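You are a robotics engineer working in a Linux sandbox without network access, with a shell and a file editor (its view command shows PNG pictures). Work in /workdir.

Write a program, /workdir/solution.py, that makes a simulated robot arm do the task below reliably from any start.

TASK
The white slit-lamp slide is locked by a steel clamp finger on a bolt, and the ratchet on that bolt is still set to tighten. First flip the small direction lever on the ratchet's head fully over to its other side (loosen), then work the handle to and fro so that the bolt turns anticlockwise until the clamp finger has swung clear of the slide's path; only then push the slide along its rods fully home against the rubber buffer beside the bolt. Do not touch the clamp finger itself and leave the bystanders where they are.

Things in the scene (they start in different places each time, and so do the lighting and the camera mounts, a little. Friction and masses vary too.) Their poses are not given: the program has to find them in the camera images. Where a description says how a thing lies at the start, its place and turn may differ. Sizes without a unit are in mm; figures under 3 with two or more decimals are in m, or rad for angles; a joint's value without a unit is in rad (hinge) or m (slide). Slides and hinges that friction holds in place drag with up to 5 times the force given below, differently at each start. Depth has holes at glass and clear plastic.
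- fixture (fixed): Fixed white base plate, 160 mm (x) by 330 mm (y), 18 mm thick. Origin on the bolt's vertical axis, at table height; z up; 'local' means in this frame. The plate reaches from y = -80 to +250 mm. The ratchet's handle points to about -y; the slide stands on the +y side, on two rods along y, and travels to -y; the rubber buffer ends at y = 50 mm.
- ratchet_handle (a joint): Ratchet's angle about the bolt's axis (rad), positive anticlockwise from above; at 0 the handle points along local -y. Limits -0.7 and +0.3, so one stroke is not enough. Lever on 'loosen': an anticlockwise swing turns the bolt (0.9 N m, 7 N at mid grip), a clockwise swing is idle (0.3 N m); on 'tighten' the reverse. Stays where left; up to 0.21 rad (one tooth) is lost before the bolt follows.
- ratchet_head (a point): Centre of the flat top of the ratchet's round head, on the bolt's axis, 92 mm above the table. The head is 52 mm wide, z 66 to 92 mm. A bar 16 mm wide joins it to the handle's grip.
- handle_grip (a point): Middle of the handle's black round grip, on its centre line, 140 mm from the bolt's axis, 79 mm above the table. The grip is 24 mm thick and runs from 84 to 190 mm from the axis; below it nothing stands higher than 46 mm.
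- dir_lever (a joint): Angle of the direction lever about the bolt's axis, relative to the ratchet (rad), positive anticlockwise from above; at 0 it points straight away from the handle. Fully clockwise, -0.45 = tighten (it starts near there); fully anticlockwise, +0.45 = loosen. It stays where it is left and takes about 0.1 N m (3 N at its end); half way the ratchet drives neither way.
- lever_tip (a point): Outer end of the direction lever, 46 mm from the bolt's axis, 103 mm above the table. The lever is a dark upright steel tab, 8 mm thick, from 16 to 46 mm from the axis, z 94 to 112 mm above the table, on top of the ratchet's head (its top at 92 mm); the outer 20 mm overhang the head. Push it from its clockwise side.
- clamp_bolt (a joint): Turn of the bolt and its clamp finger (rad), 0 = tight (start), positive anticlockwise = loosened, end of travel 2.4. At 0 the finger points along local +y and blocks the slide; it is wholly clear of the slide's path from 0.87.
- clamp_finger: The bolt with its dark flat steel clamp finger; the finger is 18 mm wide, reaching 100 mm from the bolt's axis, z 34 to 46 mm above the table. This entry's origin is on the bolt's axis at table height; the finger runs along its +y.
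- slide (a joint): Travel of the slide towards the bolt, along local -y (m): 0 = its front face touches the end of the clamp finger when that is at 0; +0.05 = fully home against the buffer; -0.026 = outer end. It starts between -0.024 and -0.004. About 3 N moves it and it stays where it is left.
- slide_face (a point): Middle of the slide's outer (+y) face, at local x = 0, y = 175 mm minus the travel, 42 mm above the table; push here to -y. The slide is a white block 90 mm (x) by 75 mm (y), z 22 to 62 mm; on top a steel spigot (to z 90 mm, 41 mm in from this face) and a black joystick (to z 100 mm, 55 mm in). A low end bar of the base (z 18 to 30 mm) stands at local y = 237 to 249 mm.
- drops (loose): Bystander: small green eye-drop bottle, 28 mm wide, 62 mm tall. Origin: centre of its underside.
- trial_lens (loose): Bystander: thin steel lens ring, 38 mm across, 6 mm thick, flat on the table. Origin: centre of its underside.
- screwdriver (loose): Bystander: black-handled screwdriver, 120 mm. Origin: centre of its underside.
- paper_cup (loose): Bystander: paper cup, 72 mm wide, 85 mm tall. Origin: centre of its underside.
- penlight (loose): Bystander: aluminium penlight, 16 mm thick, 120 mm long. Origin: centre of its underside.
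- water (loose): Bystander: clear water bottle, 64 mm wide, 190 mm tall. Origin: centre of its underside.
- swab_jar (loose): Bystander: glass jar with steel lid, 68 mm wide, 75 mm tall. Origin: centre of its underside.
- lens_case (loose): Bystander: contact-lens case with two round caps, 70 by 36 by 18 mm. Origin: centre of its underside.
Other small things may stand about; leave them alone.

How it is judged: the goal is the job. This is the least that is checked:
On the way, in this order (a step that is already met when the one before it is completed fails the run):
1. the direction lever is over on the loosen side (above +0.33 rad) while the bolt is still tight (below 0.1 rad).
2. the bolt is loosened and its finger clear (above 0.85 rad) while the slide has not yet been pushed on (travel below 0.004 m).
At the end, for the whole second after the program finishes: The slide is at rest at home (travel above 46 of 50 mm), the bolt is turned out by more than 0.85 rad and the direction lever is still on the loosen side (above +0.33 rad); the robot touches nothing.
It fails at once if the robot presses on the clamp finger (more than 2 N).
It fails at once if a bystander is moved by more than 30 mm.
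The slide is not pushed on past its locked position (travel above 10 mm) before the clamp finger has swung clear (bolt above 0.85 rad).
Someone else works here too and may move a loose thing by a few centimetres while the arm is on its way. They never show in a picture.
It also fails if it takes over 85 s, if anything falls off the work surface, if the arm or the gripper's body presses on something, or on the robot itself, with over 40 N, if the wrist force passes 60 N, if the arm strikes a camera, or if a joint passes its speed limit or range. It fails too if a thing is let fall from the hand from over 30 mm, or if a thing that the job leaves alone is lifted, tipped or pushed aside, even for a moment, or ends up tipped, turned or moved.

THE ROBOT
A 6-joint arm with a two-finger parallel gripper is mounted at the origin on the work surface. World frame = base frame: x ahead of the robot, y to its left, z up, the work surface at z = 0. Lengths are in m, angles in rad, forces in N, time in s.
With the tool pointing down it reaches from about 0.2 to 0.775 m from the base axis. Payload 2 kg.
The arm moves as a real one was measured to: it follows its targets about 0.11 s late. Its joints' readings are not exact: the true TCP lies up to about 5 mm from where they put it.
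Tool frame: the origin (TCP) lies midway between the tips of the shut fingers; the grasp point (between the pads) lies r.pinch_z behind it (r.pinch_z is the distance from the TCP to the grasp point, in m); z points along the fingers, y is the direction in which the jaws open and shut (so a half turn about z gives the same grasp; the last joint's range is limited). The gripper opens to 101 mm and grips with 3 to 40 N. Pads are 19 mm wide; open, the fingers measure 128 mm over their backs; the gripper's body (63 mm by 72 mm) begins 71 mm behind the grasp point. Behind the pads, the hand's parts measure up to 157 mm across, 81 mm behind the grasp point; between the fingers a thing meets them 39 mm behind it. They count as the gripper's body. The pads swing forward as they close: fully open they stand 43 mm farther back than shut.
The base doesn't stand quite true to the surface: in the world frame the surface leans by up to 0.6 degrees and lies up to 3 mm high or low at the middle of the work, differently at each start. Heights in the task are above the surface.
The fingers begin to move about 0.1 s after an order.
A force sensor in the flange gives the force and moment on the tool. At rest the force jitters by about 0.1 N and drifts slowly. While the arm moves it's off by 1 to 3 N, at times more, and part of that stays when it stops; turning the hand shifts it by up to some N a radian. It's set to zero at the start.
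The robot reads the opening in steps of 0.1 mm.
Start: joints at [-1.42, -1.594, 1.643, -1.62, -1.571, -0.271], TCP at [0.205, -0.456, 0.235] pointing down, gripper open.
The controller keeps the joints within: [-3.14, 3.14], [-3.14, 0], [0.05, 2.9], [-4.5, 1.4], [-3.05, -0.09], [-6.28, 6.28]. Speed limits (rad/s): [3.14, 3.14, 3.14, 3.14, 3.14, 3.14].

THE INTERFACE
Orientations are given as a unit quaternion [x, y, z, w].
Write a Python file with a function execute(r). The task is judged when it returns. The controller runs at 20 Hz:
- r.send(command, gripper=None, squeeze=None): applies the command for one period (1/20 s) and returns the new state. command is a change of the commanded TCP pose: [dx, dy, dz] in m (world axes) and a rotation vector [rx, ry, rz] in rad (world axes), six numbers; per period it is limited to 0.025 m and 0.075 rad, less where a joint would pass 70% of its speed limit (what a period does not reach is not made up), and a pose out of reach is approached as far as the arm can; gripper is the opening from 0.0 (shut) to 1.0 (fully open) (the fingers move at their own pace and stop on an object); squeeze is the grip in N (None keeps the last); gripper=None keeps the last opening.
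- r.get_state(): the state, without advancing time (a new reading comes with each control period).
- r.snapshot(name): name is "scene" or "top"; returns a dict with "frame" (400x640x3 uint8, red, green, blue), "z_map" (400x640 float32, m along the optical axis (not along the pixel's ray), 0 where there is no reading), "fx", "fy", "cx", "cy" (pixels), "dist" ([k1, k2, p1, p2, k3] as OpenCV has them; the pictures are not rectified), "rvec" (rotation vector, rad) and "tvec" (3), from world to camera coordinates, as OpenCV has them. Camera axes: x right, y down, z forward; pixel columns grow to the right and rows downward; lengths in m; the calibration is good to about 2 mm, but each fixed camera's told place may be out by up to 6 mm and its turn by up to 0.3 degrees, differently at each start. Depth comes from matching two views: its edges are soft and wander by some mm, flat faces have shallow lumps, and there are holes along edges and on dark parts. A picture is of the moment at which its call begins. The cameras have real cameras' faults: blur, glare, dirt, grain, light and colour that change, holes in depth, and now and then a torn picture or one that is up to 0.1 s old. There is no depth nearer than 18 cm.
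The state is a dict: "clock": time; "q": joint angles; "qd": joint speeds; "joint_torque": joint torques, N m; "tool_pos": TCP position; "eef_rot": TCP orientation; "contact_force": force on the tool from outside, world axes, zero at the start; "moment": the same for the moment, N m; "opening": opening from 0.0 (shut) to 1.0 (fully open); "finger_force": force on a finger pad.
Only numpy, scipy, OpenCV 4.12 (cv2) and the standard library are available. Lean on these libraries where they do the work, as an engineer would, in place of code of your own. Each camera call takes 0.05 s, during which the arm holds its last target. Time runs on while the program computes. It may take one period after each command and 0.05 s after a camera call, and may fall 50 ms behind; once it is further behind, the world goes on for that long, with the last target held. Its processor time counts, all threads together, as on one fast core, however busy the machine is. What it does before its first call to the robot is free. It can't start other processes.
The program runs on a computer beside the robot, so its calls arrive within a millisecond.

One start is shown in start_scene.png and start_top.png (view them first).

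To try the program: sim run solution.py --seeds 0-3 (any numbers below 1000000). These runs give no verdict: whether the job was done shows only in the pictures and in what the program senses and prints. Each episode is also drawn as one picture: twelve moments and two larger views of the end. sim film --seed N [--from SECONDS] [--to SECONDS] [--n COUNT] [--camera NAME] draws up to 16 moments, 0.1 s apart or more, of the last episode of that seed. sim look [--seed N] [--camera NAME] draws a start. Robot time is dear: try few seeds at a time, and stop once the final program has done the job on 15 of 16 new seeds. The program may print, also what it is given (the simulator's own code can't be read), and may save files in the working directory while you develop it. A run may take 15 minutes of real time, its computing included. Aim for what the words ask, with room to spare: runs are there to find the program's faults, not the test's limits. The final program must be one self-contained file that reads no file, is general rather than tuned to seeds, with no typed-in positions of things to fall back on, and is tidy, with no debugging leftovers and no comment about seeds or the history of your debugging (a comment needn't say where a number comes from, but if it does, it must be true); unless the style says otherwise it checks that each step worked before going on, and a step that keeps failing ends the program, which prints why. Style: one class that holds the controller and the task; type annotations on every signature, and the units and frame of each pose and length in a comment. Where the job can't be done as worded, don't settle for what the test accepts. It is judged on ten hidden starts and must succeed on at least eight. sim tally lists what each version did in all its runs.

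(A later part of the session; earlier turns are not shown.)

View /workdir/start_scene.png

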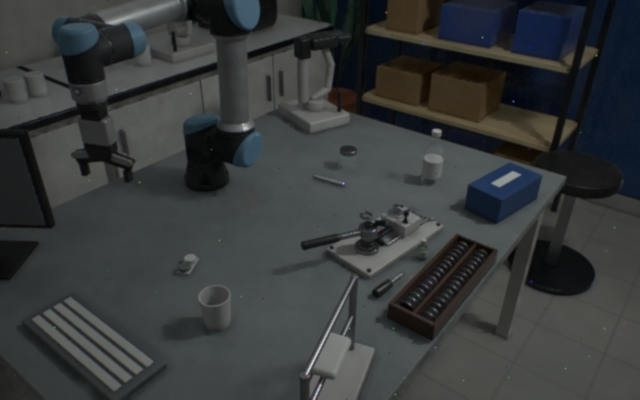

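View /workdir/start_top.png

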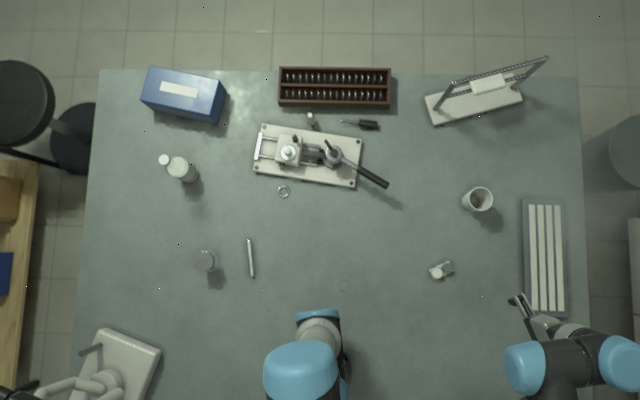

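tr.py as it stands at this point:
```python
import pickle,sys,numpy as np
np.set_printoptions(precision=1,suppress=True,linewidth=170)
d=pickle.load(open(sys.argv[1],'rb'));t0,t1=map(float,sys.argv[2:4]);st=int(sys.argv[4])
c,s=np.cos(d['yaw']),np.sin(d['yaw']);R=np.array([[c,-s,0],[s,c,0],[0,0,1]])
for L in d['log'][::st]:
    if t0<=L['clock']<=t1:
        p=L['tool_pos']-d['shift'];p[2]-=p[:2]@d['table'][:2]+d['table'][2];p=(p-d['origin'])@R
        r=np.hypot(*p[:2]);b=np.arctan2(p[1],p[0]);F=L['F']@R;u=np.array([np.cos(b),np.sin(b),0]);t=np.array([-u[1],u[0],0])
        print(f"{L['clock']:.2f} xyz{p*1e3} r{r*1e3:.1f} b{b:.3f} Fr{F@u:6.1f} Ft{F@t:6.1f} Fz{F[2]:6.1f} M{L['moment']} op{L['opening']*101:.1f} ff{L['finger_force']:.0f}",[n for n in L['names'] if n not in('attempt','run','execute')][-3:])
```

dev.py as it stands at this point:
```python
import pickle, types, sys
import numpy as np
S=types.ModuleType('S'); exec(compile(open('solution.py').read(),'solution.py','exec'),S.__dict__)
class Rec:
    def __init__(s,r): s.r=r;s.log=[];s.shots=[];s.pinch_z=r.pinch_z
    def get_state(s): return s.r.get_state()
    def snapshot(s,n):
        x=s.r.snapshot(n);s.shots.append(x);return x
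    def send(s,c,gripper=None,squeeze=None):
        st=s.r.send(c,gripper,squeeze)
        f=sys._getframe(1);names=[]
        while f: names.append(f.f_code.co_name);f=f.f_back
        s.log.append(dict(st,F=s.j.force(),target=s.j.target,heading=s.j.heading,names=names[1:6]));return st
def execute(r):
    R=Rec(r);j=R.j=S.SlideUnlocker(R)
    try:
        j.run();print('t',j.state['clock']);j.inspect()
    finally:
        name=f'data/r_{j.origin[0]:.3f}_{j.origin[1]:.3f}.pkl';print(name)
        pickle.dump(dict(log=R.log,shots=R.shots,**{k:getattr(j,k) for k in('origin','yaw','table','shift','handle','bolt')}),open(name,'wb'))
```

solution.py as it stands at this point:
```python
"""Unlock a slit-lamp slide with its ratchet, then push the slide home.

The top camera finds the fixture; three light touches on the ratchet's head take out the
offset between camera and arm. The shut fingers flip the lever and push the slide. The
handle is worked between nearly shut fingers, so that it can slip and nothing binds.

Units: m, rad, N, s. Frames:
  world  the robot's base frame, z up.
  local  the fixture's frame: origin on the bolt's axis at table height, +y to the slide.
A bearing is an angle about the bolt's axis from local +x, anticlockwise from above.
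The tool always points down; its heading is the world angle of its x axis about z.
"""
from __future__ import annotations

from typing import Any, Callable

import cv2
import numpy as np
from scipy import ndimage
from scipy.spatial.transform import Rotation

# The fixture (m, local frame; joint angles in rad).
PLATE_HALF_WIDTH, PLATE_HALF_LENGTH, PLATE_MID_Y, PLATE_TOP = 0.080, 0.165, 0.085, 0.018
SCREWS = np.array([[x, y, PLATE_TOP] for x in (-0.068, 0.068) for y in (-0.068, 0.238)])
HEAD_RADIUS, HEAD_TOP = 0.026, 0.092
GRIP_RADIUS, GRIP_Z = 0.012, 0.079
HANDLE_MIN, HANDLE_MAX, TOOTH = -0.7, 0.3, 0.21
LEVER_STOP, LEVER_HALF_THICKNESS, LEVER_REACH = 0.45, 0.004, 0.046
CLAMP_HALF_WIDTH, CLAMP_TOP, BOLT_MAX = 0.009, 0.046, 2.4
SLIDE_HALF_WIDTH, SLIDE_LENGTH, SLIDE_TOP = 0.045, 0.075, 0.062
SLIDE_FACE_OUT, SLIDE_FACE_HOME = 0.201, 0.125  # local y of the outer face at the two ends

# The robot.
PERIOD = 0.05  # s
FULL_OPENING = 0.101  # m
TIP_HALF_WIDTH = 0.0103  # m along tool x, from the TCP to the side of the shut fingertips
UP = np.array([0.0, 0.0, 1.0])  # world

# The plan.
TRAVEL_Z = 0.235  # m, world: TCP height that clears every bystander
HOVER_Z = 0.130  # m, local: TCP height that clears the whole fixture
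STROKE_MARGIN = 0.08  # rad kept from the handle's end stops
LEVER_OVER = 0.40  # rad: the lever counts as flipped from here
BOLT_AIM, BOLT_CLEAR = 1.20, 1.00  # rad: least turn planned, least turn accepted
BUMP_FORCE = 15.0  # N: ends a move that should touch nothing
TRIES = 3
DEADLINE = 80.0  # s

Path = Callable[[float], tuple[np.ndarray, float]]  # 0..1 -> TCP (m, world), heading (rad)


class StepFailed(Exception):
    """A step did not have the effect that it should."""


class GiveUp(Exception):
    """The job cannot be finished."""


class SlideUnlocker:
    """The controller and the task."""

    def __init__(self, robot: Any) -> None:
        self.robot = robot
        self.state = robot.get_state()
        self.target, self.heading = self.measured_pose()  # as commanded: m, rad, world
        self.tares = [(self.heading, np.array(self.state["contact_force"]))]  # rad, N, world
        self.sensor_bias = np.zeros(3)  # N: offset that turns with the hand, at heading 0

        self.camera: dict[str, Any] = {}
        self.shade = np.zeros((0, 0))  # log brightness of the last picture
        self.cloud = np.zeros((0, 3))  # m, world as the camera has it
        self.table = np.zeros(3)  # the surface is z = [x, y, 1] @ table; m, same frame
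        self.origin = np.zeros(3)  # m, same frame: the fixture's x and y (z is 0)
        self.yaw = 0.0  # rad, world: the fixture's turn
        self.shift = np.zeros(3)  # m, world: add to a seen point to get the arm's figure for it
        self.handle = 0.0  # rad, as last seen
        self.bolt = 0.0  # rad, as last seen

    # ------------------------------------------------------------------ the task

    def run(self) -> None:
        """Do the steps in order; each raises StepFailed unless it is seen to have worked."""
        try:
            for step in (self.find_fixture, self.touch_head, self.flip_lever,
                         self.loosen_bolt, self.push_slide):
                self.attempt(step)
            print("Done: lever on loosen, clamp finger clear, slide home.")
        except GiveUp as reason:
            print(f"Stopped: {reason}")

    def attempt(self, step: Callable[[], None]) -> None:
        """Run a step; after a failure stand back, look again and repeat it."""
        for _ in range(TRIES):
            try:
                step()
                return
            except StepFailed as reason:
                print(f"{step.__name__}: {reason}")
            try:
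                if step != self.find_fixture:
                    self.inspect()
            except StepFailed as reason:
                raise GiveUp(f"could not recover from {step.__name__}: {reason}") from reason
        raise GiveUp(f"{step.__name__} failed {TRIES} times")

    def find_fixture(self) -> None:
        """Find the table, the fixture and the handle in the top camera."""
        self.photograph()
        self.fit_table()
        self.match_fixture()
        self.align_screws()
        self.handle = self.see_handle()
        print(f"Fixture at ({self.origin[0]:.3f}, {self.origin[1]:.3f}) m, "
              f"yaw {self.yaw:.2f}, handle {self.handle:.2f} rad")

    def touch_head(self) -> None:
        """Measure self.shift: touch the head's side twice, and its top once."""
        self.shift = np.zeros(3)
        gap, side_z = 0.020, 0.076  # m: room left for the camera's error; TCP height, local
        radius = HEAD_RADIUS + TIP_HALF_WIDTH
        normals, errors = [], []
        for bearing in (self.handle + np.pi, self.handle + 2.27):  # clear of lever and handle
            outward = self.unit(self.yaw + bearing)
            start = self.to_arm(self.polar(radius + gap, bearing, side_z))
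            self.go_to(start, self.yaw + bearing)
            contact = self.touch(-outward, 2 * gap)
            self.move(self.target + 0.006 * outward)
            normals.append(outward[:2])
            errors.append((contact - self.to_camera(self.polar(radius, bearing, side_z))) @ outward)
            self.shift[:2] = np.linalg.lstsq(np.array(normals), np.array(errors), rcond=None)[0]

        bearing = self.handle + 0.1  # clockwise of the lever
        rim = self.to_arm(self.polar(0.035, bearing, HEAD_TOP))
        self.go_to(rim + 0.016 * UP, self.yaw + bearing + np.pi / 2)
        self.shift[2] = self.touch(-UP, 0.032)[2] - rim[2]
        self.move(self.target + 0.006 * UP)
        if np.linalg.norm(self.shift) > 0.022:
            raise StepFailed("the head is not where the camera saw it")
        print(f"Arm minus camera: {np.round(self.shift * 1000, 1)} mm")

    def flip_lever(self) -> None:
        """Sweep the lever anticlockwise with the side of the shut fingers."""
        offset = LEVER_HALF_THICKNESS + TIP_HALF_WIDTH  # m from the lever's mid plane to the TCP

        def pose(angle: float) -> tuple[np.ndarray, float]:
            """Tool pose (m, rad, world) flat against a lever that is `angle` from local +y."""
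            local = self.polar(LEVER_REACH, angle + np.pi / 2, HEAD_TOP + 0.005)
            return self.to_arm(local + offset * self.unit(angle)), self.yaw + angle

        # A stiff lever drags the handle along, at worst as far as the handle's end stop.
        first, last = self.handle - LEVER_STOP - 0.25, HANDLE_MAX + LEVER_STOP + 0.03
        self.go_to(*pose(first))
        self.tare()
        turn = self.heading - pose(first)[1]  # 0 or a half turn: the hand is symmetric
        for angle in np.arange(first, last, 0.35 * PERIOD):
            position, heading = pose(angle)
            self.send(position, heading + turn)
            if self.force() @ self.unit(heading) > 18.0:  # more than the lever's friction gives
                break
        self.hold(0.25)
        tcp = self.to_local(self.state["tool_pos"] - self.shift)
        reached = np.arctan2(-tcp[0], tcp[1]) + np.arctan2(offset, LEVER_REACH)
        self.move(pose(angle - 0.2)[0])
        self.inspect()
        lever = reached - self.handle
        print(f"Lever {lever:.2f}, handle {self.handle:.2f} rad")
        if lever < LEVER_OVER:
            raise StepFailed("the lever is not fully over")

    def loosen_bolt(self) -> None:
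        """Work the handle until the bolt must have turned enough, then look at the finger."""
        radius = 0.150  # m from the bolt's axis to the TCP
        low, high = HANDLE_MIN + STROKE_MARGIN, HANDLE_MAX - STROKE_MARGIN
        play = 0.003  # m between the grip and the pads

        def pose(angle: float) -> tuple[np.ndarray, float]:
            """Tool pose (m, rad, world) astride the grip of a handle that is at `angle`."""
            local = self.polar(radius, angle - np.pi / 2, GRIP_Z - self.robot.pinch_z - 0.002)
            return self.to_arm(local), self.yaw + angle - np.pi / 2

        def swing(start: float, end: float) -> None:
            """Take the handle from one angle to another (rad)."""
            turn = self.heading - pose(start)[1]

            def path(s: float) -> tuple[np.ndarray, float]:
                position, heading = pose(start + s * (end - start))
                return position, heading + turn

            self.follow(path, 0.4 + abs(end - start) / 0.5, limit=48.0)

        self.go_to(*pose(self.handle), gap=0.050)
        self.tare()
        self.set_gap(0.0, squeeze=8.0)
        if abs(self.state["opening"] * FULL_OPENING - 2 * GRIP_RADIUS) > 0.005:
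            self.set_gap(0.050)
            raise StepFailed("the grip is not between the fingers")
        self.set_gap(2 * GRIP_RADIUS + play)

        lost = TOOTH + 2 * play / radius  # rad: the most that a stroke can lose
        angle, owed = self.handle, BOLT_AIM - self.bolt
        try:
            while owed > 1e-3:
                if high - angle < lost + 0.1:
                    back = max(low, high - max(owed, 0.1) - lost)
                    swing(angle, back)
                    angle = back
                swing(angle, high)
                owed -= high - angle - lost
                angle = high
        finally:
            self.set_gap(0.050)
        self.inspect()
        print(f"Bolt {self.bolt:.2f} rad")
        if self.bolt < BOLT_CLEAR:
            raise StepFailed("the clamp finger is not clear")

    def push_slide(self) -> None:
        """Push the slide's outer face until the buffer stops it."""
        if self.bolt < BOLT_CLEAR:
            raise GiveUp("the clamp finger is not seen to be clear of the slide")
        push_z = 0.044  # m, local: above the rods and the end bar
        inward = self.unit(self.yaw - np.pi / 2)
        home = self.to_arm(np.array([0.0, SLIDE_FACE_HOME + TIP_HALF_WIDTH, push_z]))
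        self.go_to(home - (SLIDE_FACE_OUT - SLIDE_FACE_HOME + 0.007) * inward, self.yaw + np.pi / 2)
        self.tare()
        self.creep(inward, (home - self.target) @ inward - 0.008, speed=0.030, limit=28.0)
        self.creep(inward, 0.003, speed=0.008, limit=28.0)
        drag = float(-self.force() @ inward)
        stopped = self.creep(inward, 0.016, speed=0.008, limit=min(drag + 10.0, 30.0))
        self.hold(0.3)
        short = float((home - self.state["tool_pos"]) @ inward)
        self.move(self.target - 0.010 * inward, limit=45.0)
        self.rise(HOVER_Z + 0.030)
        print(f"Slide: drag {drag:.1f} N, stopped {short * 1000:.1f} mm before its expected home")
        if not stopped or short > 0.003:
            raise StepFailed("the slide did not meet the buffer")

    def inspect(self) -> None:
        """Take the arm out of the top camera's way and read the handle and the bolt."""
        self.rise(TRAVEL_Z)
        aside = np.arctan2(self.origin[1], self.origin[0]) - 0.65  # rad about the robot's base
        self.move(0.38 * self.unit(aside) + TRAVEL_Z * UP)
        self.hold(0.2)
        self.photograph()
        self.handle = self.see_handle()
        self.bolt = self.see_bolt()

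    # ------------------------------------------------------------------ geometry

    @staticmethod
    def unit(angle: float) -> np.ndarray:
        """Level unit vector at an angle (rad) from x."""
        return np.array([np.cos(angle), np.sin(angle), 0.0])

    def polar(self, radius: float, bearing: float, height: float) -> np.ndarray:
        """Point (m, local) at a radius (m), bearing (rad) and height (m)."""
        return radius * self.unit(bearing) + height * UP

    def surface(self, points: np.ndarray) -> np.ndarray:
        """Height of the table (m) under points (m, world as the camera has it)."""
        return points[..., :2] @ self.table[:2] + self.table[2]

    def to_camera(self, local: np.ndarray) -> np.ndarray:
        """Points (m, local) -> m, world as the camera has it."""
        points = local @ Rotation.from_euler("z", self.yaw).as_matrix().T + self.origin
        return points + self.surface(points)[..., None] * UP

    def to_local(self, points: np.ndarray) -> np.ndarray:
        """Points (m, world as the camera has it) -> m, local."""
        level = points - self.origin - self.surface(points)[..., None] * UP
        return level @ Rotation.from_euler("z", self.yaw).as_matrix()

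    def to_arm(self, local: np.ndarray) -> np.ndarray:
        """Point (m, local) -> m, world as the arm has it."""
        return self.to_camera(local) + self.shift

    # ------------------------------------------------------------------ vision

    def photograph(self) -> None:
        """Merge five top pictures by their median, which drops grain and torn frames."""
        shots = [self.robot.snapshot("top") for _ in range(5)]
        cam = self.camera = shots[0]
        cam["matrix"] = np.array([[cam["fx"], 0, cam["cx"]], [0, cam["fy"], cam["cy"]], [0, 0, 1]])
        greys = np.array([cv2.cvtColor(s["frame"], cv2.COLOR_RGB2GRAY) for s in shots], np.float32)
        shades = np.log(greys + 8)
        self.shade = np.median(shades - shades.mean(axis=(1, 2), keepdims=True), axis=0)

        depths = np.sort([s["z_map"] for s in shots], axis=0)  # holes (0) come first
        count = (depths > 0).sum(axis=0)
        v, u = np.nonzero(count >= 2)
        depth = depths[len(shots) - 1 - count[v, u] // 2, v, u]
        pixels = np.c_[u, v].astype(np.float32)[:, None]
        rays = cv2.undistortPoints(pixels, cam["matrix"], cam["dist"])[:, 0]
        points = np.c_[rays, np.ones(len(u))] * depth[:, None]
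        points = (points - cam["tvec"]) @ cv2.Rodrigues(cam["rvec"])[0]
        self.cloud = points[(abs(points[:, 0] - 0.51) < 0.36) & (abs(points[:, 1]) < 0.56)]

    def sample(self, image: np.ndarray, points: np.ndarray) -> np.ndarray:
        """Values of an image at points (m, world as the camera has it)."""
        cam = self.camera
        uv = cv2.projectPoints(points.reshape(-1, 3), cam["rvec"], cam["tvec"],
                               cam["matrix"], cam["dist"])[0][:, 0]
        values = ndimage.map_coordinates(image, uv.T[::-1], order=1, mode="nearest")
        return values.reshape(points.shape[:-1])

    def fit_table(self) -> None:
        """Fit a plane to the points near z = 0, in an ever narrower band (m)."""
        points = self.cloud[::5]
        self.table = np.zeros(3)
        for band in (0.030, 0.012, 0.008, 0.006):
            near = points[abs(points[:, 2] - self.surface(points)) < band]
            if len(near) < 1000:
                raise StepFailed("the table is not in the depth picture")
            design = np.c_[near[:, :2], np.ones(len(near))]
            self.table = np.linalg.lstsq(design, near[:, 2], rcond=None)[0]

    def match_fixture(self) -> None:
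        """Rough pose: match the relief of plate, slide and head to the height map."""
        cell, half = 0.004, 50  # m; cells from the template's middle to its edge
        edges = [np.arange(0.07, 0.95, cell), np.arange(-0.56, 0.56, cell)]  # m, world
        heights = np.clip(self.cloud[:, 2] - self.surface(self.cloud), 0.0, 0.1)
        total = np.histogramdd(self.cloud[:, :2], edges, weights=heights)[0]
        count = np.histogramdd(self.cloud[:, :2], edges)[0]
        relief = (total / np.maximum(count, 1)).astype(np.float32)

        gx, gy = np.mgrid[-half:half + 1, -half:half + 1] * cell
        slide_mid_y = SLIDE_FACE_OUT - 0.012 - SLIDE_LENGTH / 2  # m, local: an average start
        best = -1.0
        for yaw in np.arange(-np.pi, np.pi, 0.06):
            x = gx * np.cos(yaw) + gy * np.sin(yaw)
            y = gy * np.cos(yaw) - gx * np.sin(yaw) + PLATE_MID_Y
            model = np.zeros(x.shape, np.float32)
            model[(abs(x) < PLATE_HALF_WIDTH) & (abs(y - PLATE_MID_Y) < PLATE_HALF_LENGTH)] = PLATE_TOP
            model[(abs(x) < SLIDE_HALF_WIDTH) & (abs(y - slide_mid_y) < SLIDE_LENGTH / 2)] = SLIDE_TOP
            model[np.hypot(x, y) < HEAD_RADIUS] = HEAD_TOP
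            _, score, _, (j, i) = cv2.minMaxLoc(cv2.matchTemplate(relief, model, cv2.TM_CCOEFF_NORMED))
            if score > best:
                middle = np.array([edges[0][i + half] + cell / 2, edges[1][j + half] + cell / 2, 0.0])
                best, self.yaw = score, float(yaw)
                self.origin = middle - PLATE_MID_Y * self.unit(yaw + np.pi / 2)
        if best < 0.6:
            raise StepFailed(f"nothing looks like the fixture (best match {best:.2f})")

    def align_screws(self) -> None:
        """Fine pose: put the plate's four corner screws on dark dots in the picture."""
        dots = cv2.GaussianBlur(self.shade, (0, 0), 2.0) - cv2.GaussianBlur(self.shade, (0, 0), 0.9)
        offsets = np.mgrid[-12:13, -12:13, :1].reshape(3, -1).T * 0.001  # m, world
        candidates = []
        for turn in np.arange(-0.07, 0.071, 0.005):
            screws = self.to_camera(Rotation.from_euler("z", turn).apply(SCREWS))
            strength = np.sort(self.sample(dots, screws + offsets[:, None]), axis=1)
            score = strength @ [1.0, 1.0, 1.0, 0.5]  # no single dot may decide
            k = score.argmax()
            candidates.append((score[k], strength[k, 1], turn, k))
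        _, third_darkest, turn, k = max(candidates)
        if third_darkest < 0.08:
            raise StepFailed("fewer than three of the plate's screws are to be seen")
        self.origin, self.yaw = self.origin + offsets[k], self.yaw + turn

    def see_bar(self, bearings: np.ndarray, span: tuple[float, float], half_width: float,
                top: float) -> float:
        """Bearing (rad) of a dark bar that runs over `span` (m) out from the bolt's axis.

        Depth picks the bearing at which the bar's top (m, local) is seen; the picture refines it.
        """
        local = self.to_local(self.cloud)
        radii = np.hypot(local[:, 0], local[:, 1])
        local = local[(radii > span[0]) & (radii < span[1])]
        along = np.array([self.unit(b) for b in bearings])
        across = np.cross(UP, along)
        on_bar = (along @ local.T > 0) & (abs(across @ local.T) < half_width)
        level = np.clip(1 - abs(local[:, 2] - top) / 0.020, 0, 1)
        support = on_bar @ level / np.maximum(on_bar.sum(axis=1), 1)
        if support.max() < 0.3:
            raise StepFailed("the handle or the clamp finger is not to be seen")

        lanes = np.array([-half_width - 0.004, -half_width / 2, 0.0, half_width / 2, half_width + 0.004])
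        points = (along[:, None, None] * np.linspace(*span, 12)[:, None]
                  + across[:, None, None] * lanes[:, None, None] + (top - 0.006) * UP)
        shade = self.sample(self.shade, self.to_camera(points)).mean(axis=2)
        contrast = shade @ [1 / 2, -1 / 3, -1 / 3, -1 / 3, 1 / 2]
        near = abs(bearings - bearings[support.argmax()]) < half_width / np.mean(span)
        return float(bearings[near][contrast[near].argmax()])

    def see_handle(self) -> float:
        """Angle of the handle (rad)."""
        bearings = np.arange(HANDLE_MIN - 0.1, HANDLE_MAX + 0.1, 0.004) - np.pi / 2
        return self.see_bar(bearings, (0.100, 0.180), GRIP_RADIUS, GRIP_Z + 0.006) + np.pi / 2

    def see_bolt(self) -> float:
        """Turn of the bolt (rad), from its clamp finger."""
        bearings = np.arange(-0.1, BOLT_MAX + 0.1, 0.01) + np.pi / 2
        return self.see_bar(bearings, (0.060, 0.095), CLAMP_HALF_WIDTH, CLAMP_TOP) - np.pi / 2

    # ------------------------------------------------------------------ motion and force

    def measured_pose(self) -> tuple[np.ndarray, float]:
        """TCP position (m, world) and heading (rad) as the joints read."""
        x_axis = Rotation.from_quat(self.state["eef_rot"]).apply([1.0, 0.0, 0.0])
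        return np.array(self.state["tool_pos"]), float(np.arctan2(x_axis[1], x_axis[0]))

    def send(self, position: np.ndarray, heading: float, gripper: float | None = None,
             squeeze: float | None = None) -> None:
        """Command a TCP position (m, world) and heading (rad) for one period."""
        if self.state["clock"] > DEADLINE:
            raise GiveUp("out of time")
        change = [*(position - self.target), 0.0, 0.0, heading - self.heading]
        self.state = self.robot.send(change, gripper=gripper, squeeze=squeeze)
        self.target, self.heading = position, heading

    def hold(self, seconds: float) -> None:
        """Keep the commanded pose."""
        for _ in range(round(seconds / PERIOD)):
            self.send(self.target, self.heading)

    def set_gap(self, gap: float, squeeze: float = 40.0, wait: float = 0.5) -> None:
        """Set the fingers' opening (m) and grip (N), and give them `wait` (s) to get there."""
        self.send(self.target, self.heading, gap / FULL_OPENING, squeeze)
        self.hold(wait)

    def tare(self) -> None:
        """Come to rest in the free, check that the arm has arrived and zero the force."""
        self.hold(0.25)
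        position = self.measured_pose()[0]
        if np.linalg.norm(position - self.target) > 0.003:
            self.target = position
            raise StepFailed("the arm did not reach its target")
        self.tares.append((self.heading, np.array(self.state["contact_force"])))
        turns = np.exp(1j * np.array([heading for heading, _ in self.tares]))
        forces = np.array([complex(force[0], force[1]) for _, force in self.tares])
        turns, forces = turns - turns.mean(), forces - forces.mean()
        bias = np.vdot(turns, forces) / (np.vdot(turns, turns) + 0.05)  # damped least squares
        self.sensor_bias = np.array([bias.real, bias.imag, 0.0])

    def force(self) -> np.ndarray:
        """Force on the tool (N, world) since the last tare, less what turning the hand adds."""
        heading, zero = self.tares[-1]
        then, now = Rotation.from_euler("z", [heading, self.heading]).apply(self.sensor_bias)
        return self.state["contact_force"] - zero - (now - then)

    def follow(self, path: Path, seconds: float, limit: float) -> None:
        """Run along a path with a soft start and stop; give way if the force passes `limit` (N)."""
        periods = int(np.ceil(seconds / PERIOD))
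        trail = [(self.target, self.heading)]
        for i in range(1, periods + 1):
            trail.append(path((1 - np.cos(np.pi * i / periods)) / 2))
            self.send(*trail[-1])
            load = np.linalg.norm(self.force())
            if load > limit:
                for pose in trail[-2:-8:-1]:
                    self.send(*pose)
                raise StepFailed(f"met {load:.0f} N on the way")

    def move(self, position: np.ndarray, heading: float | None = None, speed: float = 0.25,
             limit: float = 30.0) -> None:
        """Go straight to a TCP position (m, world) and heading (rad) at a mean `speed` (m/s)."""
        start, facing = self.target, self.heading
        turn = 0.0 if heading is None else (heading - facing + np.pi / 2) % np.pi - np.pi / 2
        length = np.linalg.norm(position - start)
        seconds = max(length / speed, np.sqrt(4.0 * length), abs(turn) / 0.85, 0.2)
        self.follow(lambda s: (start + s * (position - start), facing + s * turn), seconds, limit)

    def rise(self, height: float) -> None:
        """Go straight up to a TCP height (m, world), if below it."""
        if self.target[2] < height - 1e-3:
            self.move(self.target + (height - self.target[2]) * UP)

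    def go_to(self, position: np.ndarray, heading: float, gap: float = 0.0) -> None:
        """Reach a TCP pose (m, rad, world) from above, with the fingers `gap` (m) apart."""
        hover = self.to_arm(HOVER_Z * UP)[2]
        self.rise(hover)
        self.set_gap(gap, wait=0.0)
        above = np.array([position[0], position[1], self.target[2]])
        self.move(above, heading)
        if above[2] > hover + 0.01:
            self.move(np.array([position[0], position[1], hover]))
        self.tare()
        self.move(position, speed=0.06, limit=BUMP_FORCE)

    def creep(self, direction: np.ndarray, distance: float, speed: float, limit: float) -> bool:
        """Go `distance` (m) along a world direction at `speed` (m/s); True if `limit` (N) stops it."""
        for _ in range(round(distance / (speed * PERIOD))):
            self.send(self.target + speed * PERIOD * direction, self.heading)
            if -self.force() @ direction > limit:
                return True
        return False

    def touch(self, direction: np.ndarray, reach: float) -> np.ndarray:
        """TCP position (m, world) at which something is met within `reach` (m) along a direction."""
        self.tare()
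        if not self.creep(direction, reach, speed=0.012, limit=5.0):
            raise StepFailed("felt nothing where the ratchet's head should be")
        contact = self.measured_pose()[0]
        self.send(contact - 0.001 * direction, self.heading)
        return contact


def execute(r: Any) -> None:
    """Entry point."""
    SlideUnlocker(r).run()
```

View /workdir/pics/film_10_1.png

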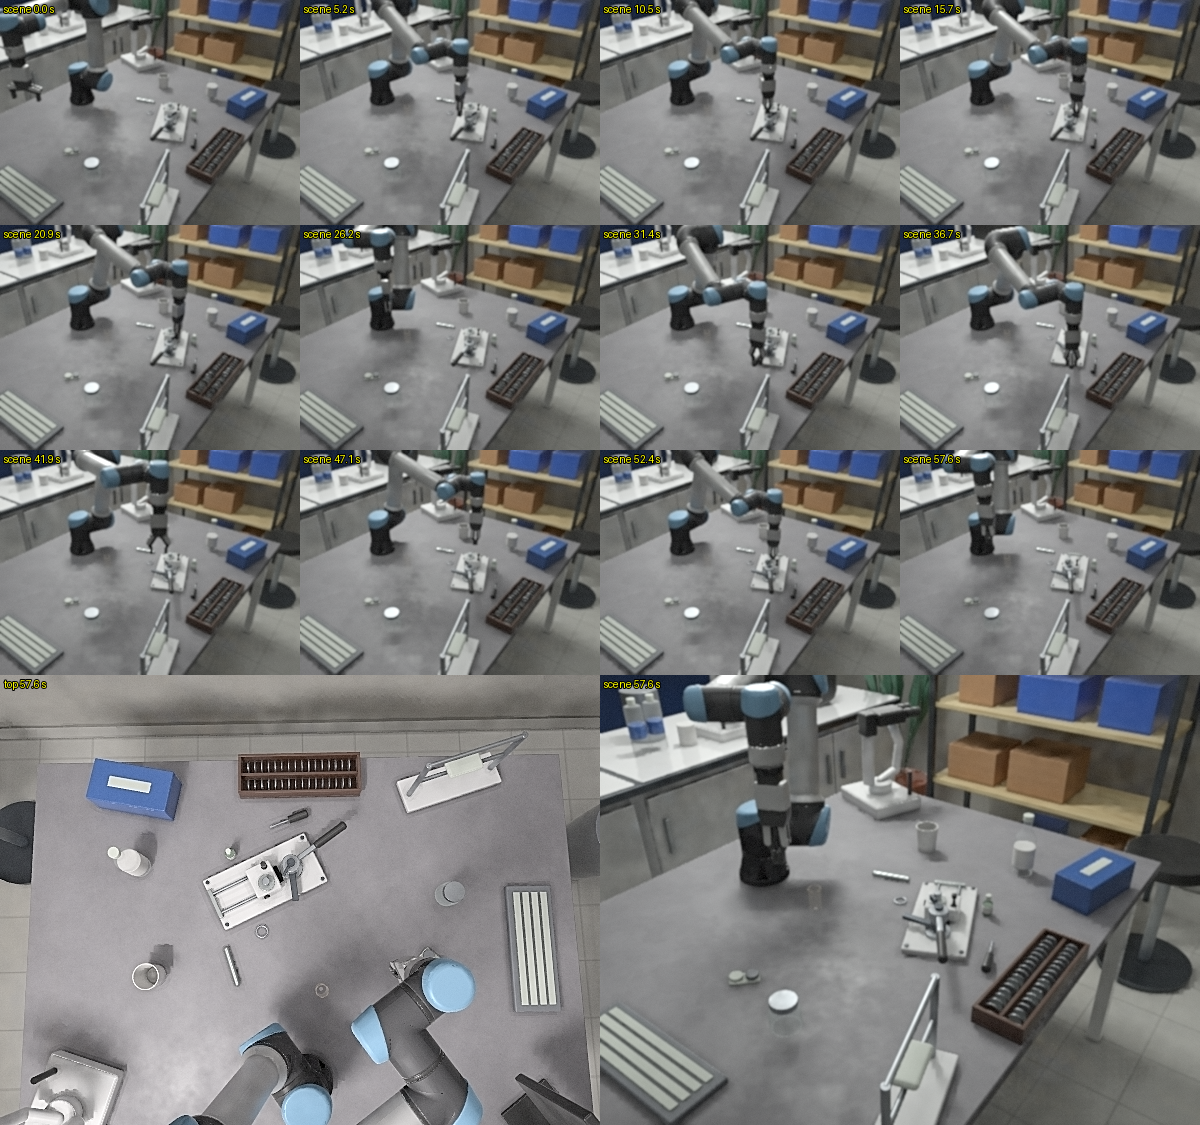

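```bash
cd /workdir; python3 tr.py data/r_0.602_0.040.pkl 32.8 35.8 1 | cut -c1-95
python3 - <<'E'
s=open('solution.py').read()
def rep(a,b):
    global s
    assert s.count(a)==1,a
    s=s.replace(a,b)
rep("self.move(self.target + 0.006 * outward)","self.back_off(self.target + 0.006 * outward)")
rep("self.move(self.target + 0.006 * UP)","self.back_off(self.target + 0.006 * UP)")
rep("self.move(pose(angle - 0.2)[0])","self.back_off(pose(angle - 0.2)[0])")
rep("self.move(self.target - 0.010 * inward, limit=45.0)","self.back_off(self.target - 0.010 * inward)")
rep('''    def rise(self''','''    def back_off(self, position: np.ndarray) -> None:
        """Leave a contact for a TCP position (m, world) close by, on the way just come."""
        self.move(position, limit=np.inf)
        self.hold(0.1)

    def rise(self''')
rep('''        for angle in np.arange(first, last, 0.35 * PERIOD):
            position, heading = pose(angle)
            self.send(position, heading + turn)
            if self.force() @ self.unit(heading) > 18.0:  # more than the lever's friction gives
                break
''','''        angle = first
        while angle < last:
            near_stop = angle > self.handle + LEVER_STOP - 0.1
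            speed, limit = (0.2, 18.0) if near_stop else (0.4, 24.0)  # rad/s; N, above its friction
            angle += speed * PERIOD
            position, heading = pose(angle)
            self.send(position, heading + turn)
            if self.force() @ self.unit(heading) > limit:
                break
''')
rep("BOLT_AIM, BOLT_CLEAR = 1.20, 1.00","BOLT_AIM, BOLT_CLEAR = 1.30, 1.00")
open('solution.py','w').write(s)
E
sim run dev.py --seeds 0,2,3,4
```

```text
32.83 xyz[  28.2 -147.3   61.9] r150.0 b-1.381 Fr  -0.9 Ft   0.2 Fz   0.5 M[0.1 0.  0.1] op27.1
32.88 xyz[  26.5 -147.6   62. ] r150.0 b-1.393 Fr   0.1 Ft   0.3 Fz   0.5 M[ 0.8 -0.9  0.1] op2
32.93 xyz[  24.8 -147.8   62. ] r149.9 b-1.405 Fr  -0.7 Ft   4.4 Fz   0.4 M[ 0.8 -1.6  0.1] op2
32.98 xyz[  22.4 -148.2   62. ] r149.9 b-1.421 Fr  -0.0 Ft   6.2 Fz  -1.1 M[ 0.8 -1.6  0.1] op2
33.03 xyz[  19.7 -148.5   62. ] r149.8 b-1.439 Fr   0.5 Ft   5.6 Fz  -0.5 M[ 1.  -2.1  0.1] op2
33.08 xyz[  17.  -148.8   62.1] r149.8 b-1.457 Fr   0.1 Ft   7.2 Fz  -2.2 M[ 1.3 -2.9  0.1] op2
33.13 xyz[  13.9 -149.1   62.1] r149.7 b-1.478 Fr   1.5 Ft   9.9 Fz  -3.5 M[ 1.4 -3.6  0.1] op2
33.18 xyz[  10.5 -149.3   62.1] r149.7 b-1.501 Fr   2.1 Ft  12.3 Fz  -5.2 M[ 1.4 -3.6  0.2] op2
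33.23 xyz[   6.7 -149.6   62.1] r149.7 b-1.526 Fr   1.7 Ft  12.7 Fz  -2.9 M[ 1.3 -3.6  0.2] op2
33.28 xyz[   2.7 -149.7   62.1] r149.7 b-1.553 Fr   1.7 Ft  12.3 Fz  -3.2 M[ 1.3 -3.6  0.2] op2
33.33 xyz[  -1.5 -149.7   62.1] r149.7 b-1.581 Fr   2.8 Ft  13.5 Fz  -3.4 M[ 1.4 -3.8  0.2] op2
33.38 xyz[  -5.9 -149.6   62.1] r149.7 b-1.611 Fr   1.5 Ft  13.9 Fz  -3.8 M[ 0.8 -2.5  0.2] op2
33.43 xyz[ -10.7 -149.4   62.1] r149.8 b-1.642 Fr   1.4 Ft   7.4 Fz  -3.6 M[ 0.6 -1.7  0.1] op2
33.48 xyz[ -15.3 -149.    62.1] r149.8 b-1.673 Fr  -1.6 Ft   5.5 Fz  -0.8 M[ 0.6 -1.7  0.2] op2
33.53 xyz[ -19.9 -148.5   62.1] r149.8 b-1.704 Fr  -1.1 Ft   5.0 Fz  -1.6 M[ 0.7 -1.9  0.2] op2
33.58 xyz[ -24.1 -147.8   62.2] r149.7 b-1.733 Fr  -1.4 Ft   5.0 Fz  -1.8 M[ 1.  -3.6  0.2] op2
33.63 xyz[ -28.5 -146.9   62.2] r149.7 b-1.763 Fr  -1.4 Ft  10.9 Fz  -4.6 M[ 0.8 -3.7  0.2] op2
33.68 xyz[ -33.1 -146.    62.2] r149.7 b-1.794 Fr   1.0 Ft  12.9 Fz  -3.4 M[ 0.7 -3.7  0.2] op2
33.73 xyz[ -37.6 -144.9   62.2] r149.7 b-1.825 Fr  -1.2 Ft  13.0 Fz  -3.7 M[ 0.7 -3.7  0.2] op2
33.78 xyz[ -42.1 -143.7   62.2] r149.7 b-1.856 Fr  -0.6 Ft  11.7 Fz  -4.6 M[ 0.5 -3.4  0.2] op2
33.83 xyz[ -46.5 -142.3   62.2] r149.7 b-1.886 Fr  -0.7 Ft  11.7 Fz  -4.5 M[ 0.4 -3.2  0.2] op2
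33.88 xyz[ -51.  -140.8   62.2] r149.7 b-1.918 Fr  -1.1 Ft  11.6 Fz  -4.7 M[ 0.4 -1.9  0.2] op2
33.93 xyz[ -55.1 -139.2   62.2] r149.8 b-1.948 Fr  -0.2 Ft   6.0 Fz  -0.5 M[ 0.4 -1.5  0.2] op2
33.98 xyz[ -59.  -137.7   62.2] r149.8 b-1.976 Fr  -0.3 Ft   4.8 Fz  -0.3 M[ 0.4 -1.7  0.2] op2
34.03 xyz[ -62.6 -136.    62.2] r149.8 b-2.002 Fr  -0.1 Ft   6.3 Fz  -1.7 M[ 0.4 -2.3  0.2] op2
34.08 xyz[ -65.7 -134.5   62.3] r149.7 b-2.025 Fr  -0.8 Ft   7.2 Fz  -2.7 M[ 0.4 -3.5  0.2] op2
34.13 xyz[ -68.7 -133.    62.3] r149.7 b-2.048 Fr  -2.2 Ft  11.1 Fz  -4.9 M[ 0.2 -3.6  0.2] op2
34.18 xyz[ -71.7 -131.4   62.3] r149.7 b-2.070 Fr  -1.2 Ft  11.8 Fz  -5.7 M[ 0.2 -3.6  0.2] op2
34.23 xyz[ -74.3 -129.9   62.3] r149.7 b-2.090 Fr  -1.2 Ft  11.3 Fz  -5.3 M[ 0.2 -3.6  0.2] op2
34.28 xyz[ -76.7 -128.5   62.3] r149.7 b-2.109 Fr  -0.7 Ft  11.9 Fz  -4.5 M[ 0.1 -3.4  0.2] op2
34.33 xyz[ -79.  -127.2   62.2] r149.7 b-2.127 Fr  -1.7 Ft  11.2 Fz  -4.1 M[ 0.2 -3.1  0.2] op2
34.38 xyz[ -81.  -125.9   62.2] r149.7 b-2.142 Fr  -1.0 Ft   9.8 Fz  -2.8 M[ 0.2 -1.9  0.2] op2
34.43 xyz[ -82.7 -124.9   62.2] r149.8 b-2.156 Fr  -1.1 Ft   5.0 Fz  -2.4 M[ 0.2 -1.7  0.2] op2
34.48 xyz[ -84.  -124.    62.2] r149.8 b-2.166 Fr  -1.1 Ft   6.2 Fz  -1.0 M[ 0.3 -1.8  0.2] op2
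34.53 xyz[ -85.1 -123.3   62.2] r149.8 b-2.175 Fr  -1.4 Ft   6.2 Fz  -1.1 M[ 0.2 -1.5  0.2] op2
34.58 xyz[ -85.8 -122.8   62.3] r149.8 b-2.180 Fr  -2.2 Ft   5.2 Fz  -0.7 M[ 0.2 -1.7  0.2] op2
34.63 xyz[ -86.2 -122.5   62.3] r149.8 b-2.184 Fr  -1.7 Ft   5.3 Fz   0.6 M[ 0.2 -1.5  0.2] op2
34.68 xyz[ -86.4 -122.4   62.3] r149.8 b-2.185 Fr  -2.0 Ft   4.9 Fz   1.0 M[ 0.2 -1.5  0.2] op2
34.73 xyz[ -86.3 -122.5   62.3] r149.8 b-2.185 Fr  -1.8 Ft   5.1 Fz   0.0 M[ 0.3 -1.   0.2] op2
34.78 xyz[ -86.1 -122.6   62.2] r149.8 b-2.183 Fr  -1.6 Ft   3.4 Fz   0.5 M[0.1 0.  0.1] op27.1
34.83 xyz[ -85.6 -123.1   62. ] r149.9 b-2.179 Fr  -0.1 Ft   0.3 Fz   0.3 M[0.1 0.1 0.1] op27.1
34.88 xyz[ -84.7 -123.8   62. ] r150.0 b-2.171 Fr  -0.2 Ft   0.4 Fz   0.2 M[0.  0.1 0.1] op27.1
34.93 xyz[ -83.5 -124.6   62. ] r150.0 b-2.161 Fr   0.1 Ft   0.1 Fz  -0.4 M[0.6 2.3 0.1] op27.1
34.98 xyz[ -82.2 -125.4   62. ] r149.9 b-2.151 Fr  -0.0 Ft  -7.3 Fz   4.1 M[0.5 2.  0.1] op27.2
35.03 xyz[ -80.4 -126.6   62. ] r149.9 b-2.137 Fr  -0.6 Ft  -6.3 Fz   5.3 M[0.5 1.9 0.1] op27.2
35.08 xyz[ -78.3 -127.8   61.9] r149.9 b-2.120 Fr  -0.5 Ft  -5.8 Fz   3.8 M[0.5 1.9 0.1] op27.2
35.13 xyz[ -75.9 -129.3   61.9] r149.9 b-2.102 Fr  -0.7 Ft  -5.9 Fz   3.7 M[0.4 1.9 0.1] op27.2
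35.18 xyz[ -73.3 -130.8   61.9] r149.9 b-2.081 Fr  -0.8 Ft  -5.9 Fz   3.8 M[0.4 1.8 0.1] op27.2
35.23 xyz[ -70.4 -132.4   61.9] r149.9 b-2.059 Fr  -0.0 Ft  -6.1 Fz   2.7 M[0.3 1.9 0.1] op27.2
35.28 xyz[ -67.2 -134.    61.9] r149.9 b-2.036 Fr  -0.6 Ft  -7.0 Fz   2.6 M[0.3 1.9 0.1] op27.2
35.33 xyz[ -63.8 -135.7   61.9] r149.9 b-2.011 Fr  -0.8 Ft  -6.1 Fz   2.4 M[0.2 1.9 0.1] op27.2
35.38 xyz[ -60.2 -137.3   61.9] r149.9 b-1.984 Fr  -0.3 Ft  -5.6 Fz   2.2 M[0.2 2.4 0.1] op27.2
35.43 xyz[ -56.8 -138.7   61.8] r149.9 b-1.960 Fr  -2.1 Ft  -6.3 Fz   2.9 M[0.3 4.1 0.1] op27.2
35.48 xyz[ -52.9 -140.2   61.8] r149.9 b-1.932 Fr  -3.5 Ft -12.0 Fz   8.3 M[0.2 4.  0.1] op27.2
35.53 xyz[ -48.8 -141.7   61.8] r149.9 b-1.902 Fr  -2.0 Ft -11.3 Fz   7.4 M[0.1 4.  0.1] op27.2
35.58 xyz[ -44.5 -143.1   61.8] r149.9 b-1.872 Fr  -1.4 Ft -11.5 Fz   6.1 M[0.  4.  0.1] op27.2
35.63 xyz[ -40.1 -144.4   61.8] r149.9 b-1.842 Fr  -2.0 Ft -12.9 Fz   6.0 M[-0.1  4.   0. ] op2
35.68 xyz[ -35.6 -145.6   61.8] r149.9 b-1.811 Fr  -1.4 Ft -10.8 Fz   5.4 M[-0.1  4.   0. ] op2
35.73 xyz[ -31.1 -146.7   61.8] r149.9 b-1.780 Fr  -2.0 Ft -11.3 Fz   6.4 M[-0.2  4.   0. ] op2
35.78 xyz[ -26.5 -147.6   61.7] r149.9 b-1.748 Fr  -2.0 Ft -12.6 Fz   5.0 M[-0.3  4.   0. ] op2
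seed 0: ran (66.5 s, 1.25 s of it while the program computed)
  peaks (forces smoothed over 0.04 s; joint_speed as a share of its limit): {'wrist_N': 42.51, 'joint_speed': 0.44}
  printed:
    Fixture at (0.560, -0.023) m, yaw -0.34, handle -0.11 rad
    Arm minus camera: [-5.9 -0.9 -6. ] mm
    Lever 0.51, handle -0.02 rad
    loosen_bolt: met 52 N on the way
    Bolt 1.45 rad
    Slide: drag 5.2 N, stopped -0.4 mm before its expected home
    Done: lever on loosen, clamp finger clear, slide home.
    t 62.1833
    data/r_0.560_-0.023.pkl
seed 2: ran (67.93 s, 1.13 s of it while the program computed)
  peaks (forces smoothed over 0.04 s; joint_speed as a share of its limit): {'wrist_N': 56.67, 'joint_speed': 0.44}
  printed:
    Fixture at (0.622, 0.029) m, yaw -0.08, handle -0.20 rad
    Arm minus camera: [-8.2 -0.5 -6.2] mm
    Lever 0.51, handle -0.03 rad
    loosen_bolt: met 48 N on the way
    Bolt 1.25 rad
    Slide: drag 4.9 N, stopped 0.0 mm before its expected home
    Done: lever on loosen, clamp finger clear, slide home.
    t 63.4417
    data/r_0.622_0.029.pkl
seed 3: ran (58.84 s, 1.44 s of it while the program computed)
  peaks (forces smoothed over 0.04 s; joint_speed as a share of its limit): {'wrist_N': 27.82, 'joint_speed': 0.44}
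  printed:
    Fixture at (0.572, 0.006) m, yaw 0.45, handle -0.37 rad
    Arm minus camera: [-2.6  3.9 -3.6] mm
    Lever 0.50, handle -0.23 rad
    Bolt 1.25 rad
    Slide: drag 11.1 N, stopped -0.5 mm before its expected home
    Done: lever on loosen, clamp finger clear, slide home.
    t 54.5167
    data/r_0.572_0.006.pkl
seed 4: ran (66.88 s, 1.23 s of it while the program computed)
  peaks (forces smoothed over 0.04 s; joint_speed as a share of its limit): {'wrist_N': 44.43, 'joint_speed': 0.44}
  printed:
    Fixture at (0.567, -0.090) m, yaw -0.57, handle -0.18 rad
    Arm minus camera: [ 4.3  1.5 -0.7] mm
    Lever 0.49, handle -0.01 rad
    loosen_bolt: met 50 N on the way
    Bolt 1.23 rad
    Slide: drag 4.2 N, stopped -0.6 mm before its expected home
    Done: lever on loosen, clamp finger clear, slide home.
    t 62.4667
    data/r_0.567_-0.090.pkl
seed 0 drawn, picture: /workdir/pics/film_14_0.png
seed 2 drawn, picture: /workdir/pics/film_14_2.png
seed 3 drawn, picture: /workdir/pics/film_14_3.png
seed 4 drawn, picture: /workdir/pics/film_14_4.png
4 run
```

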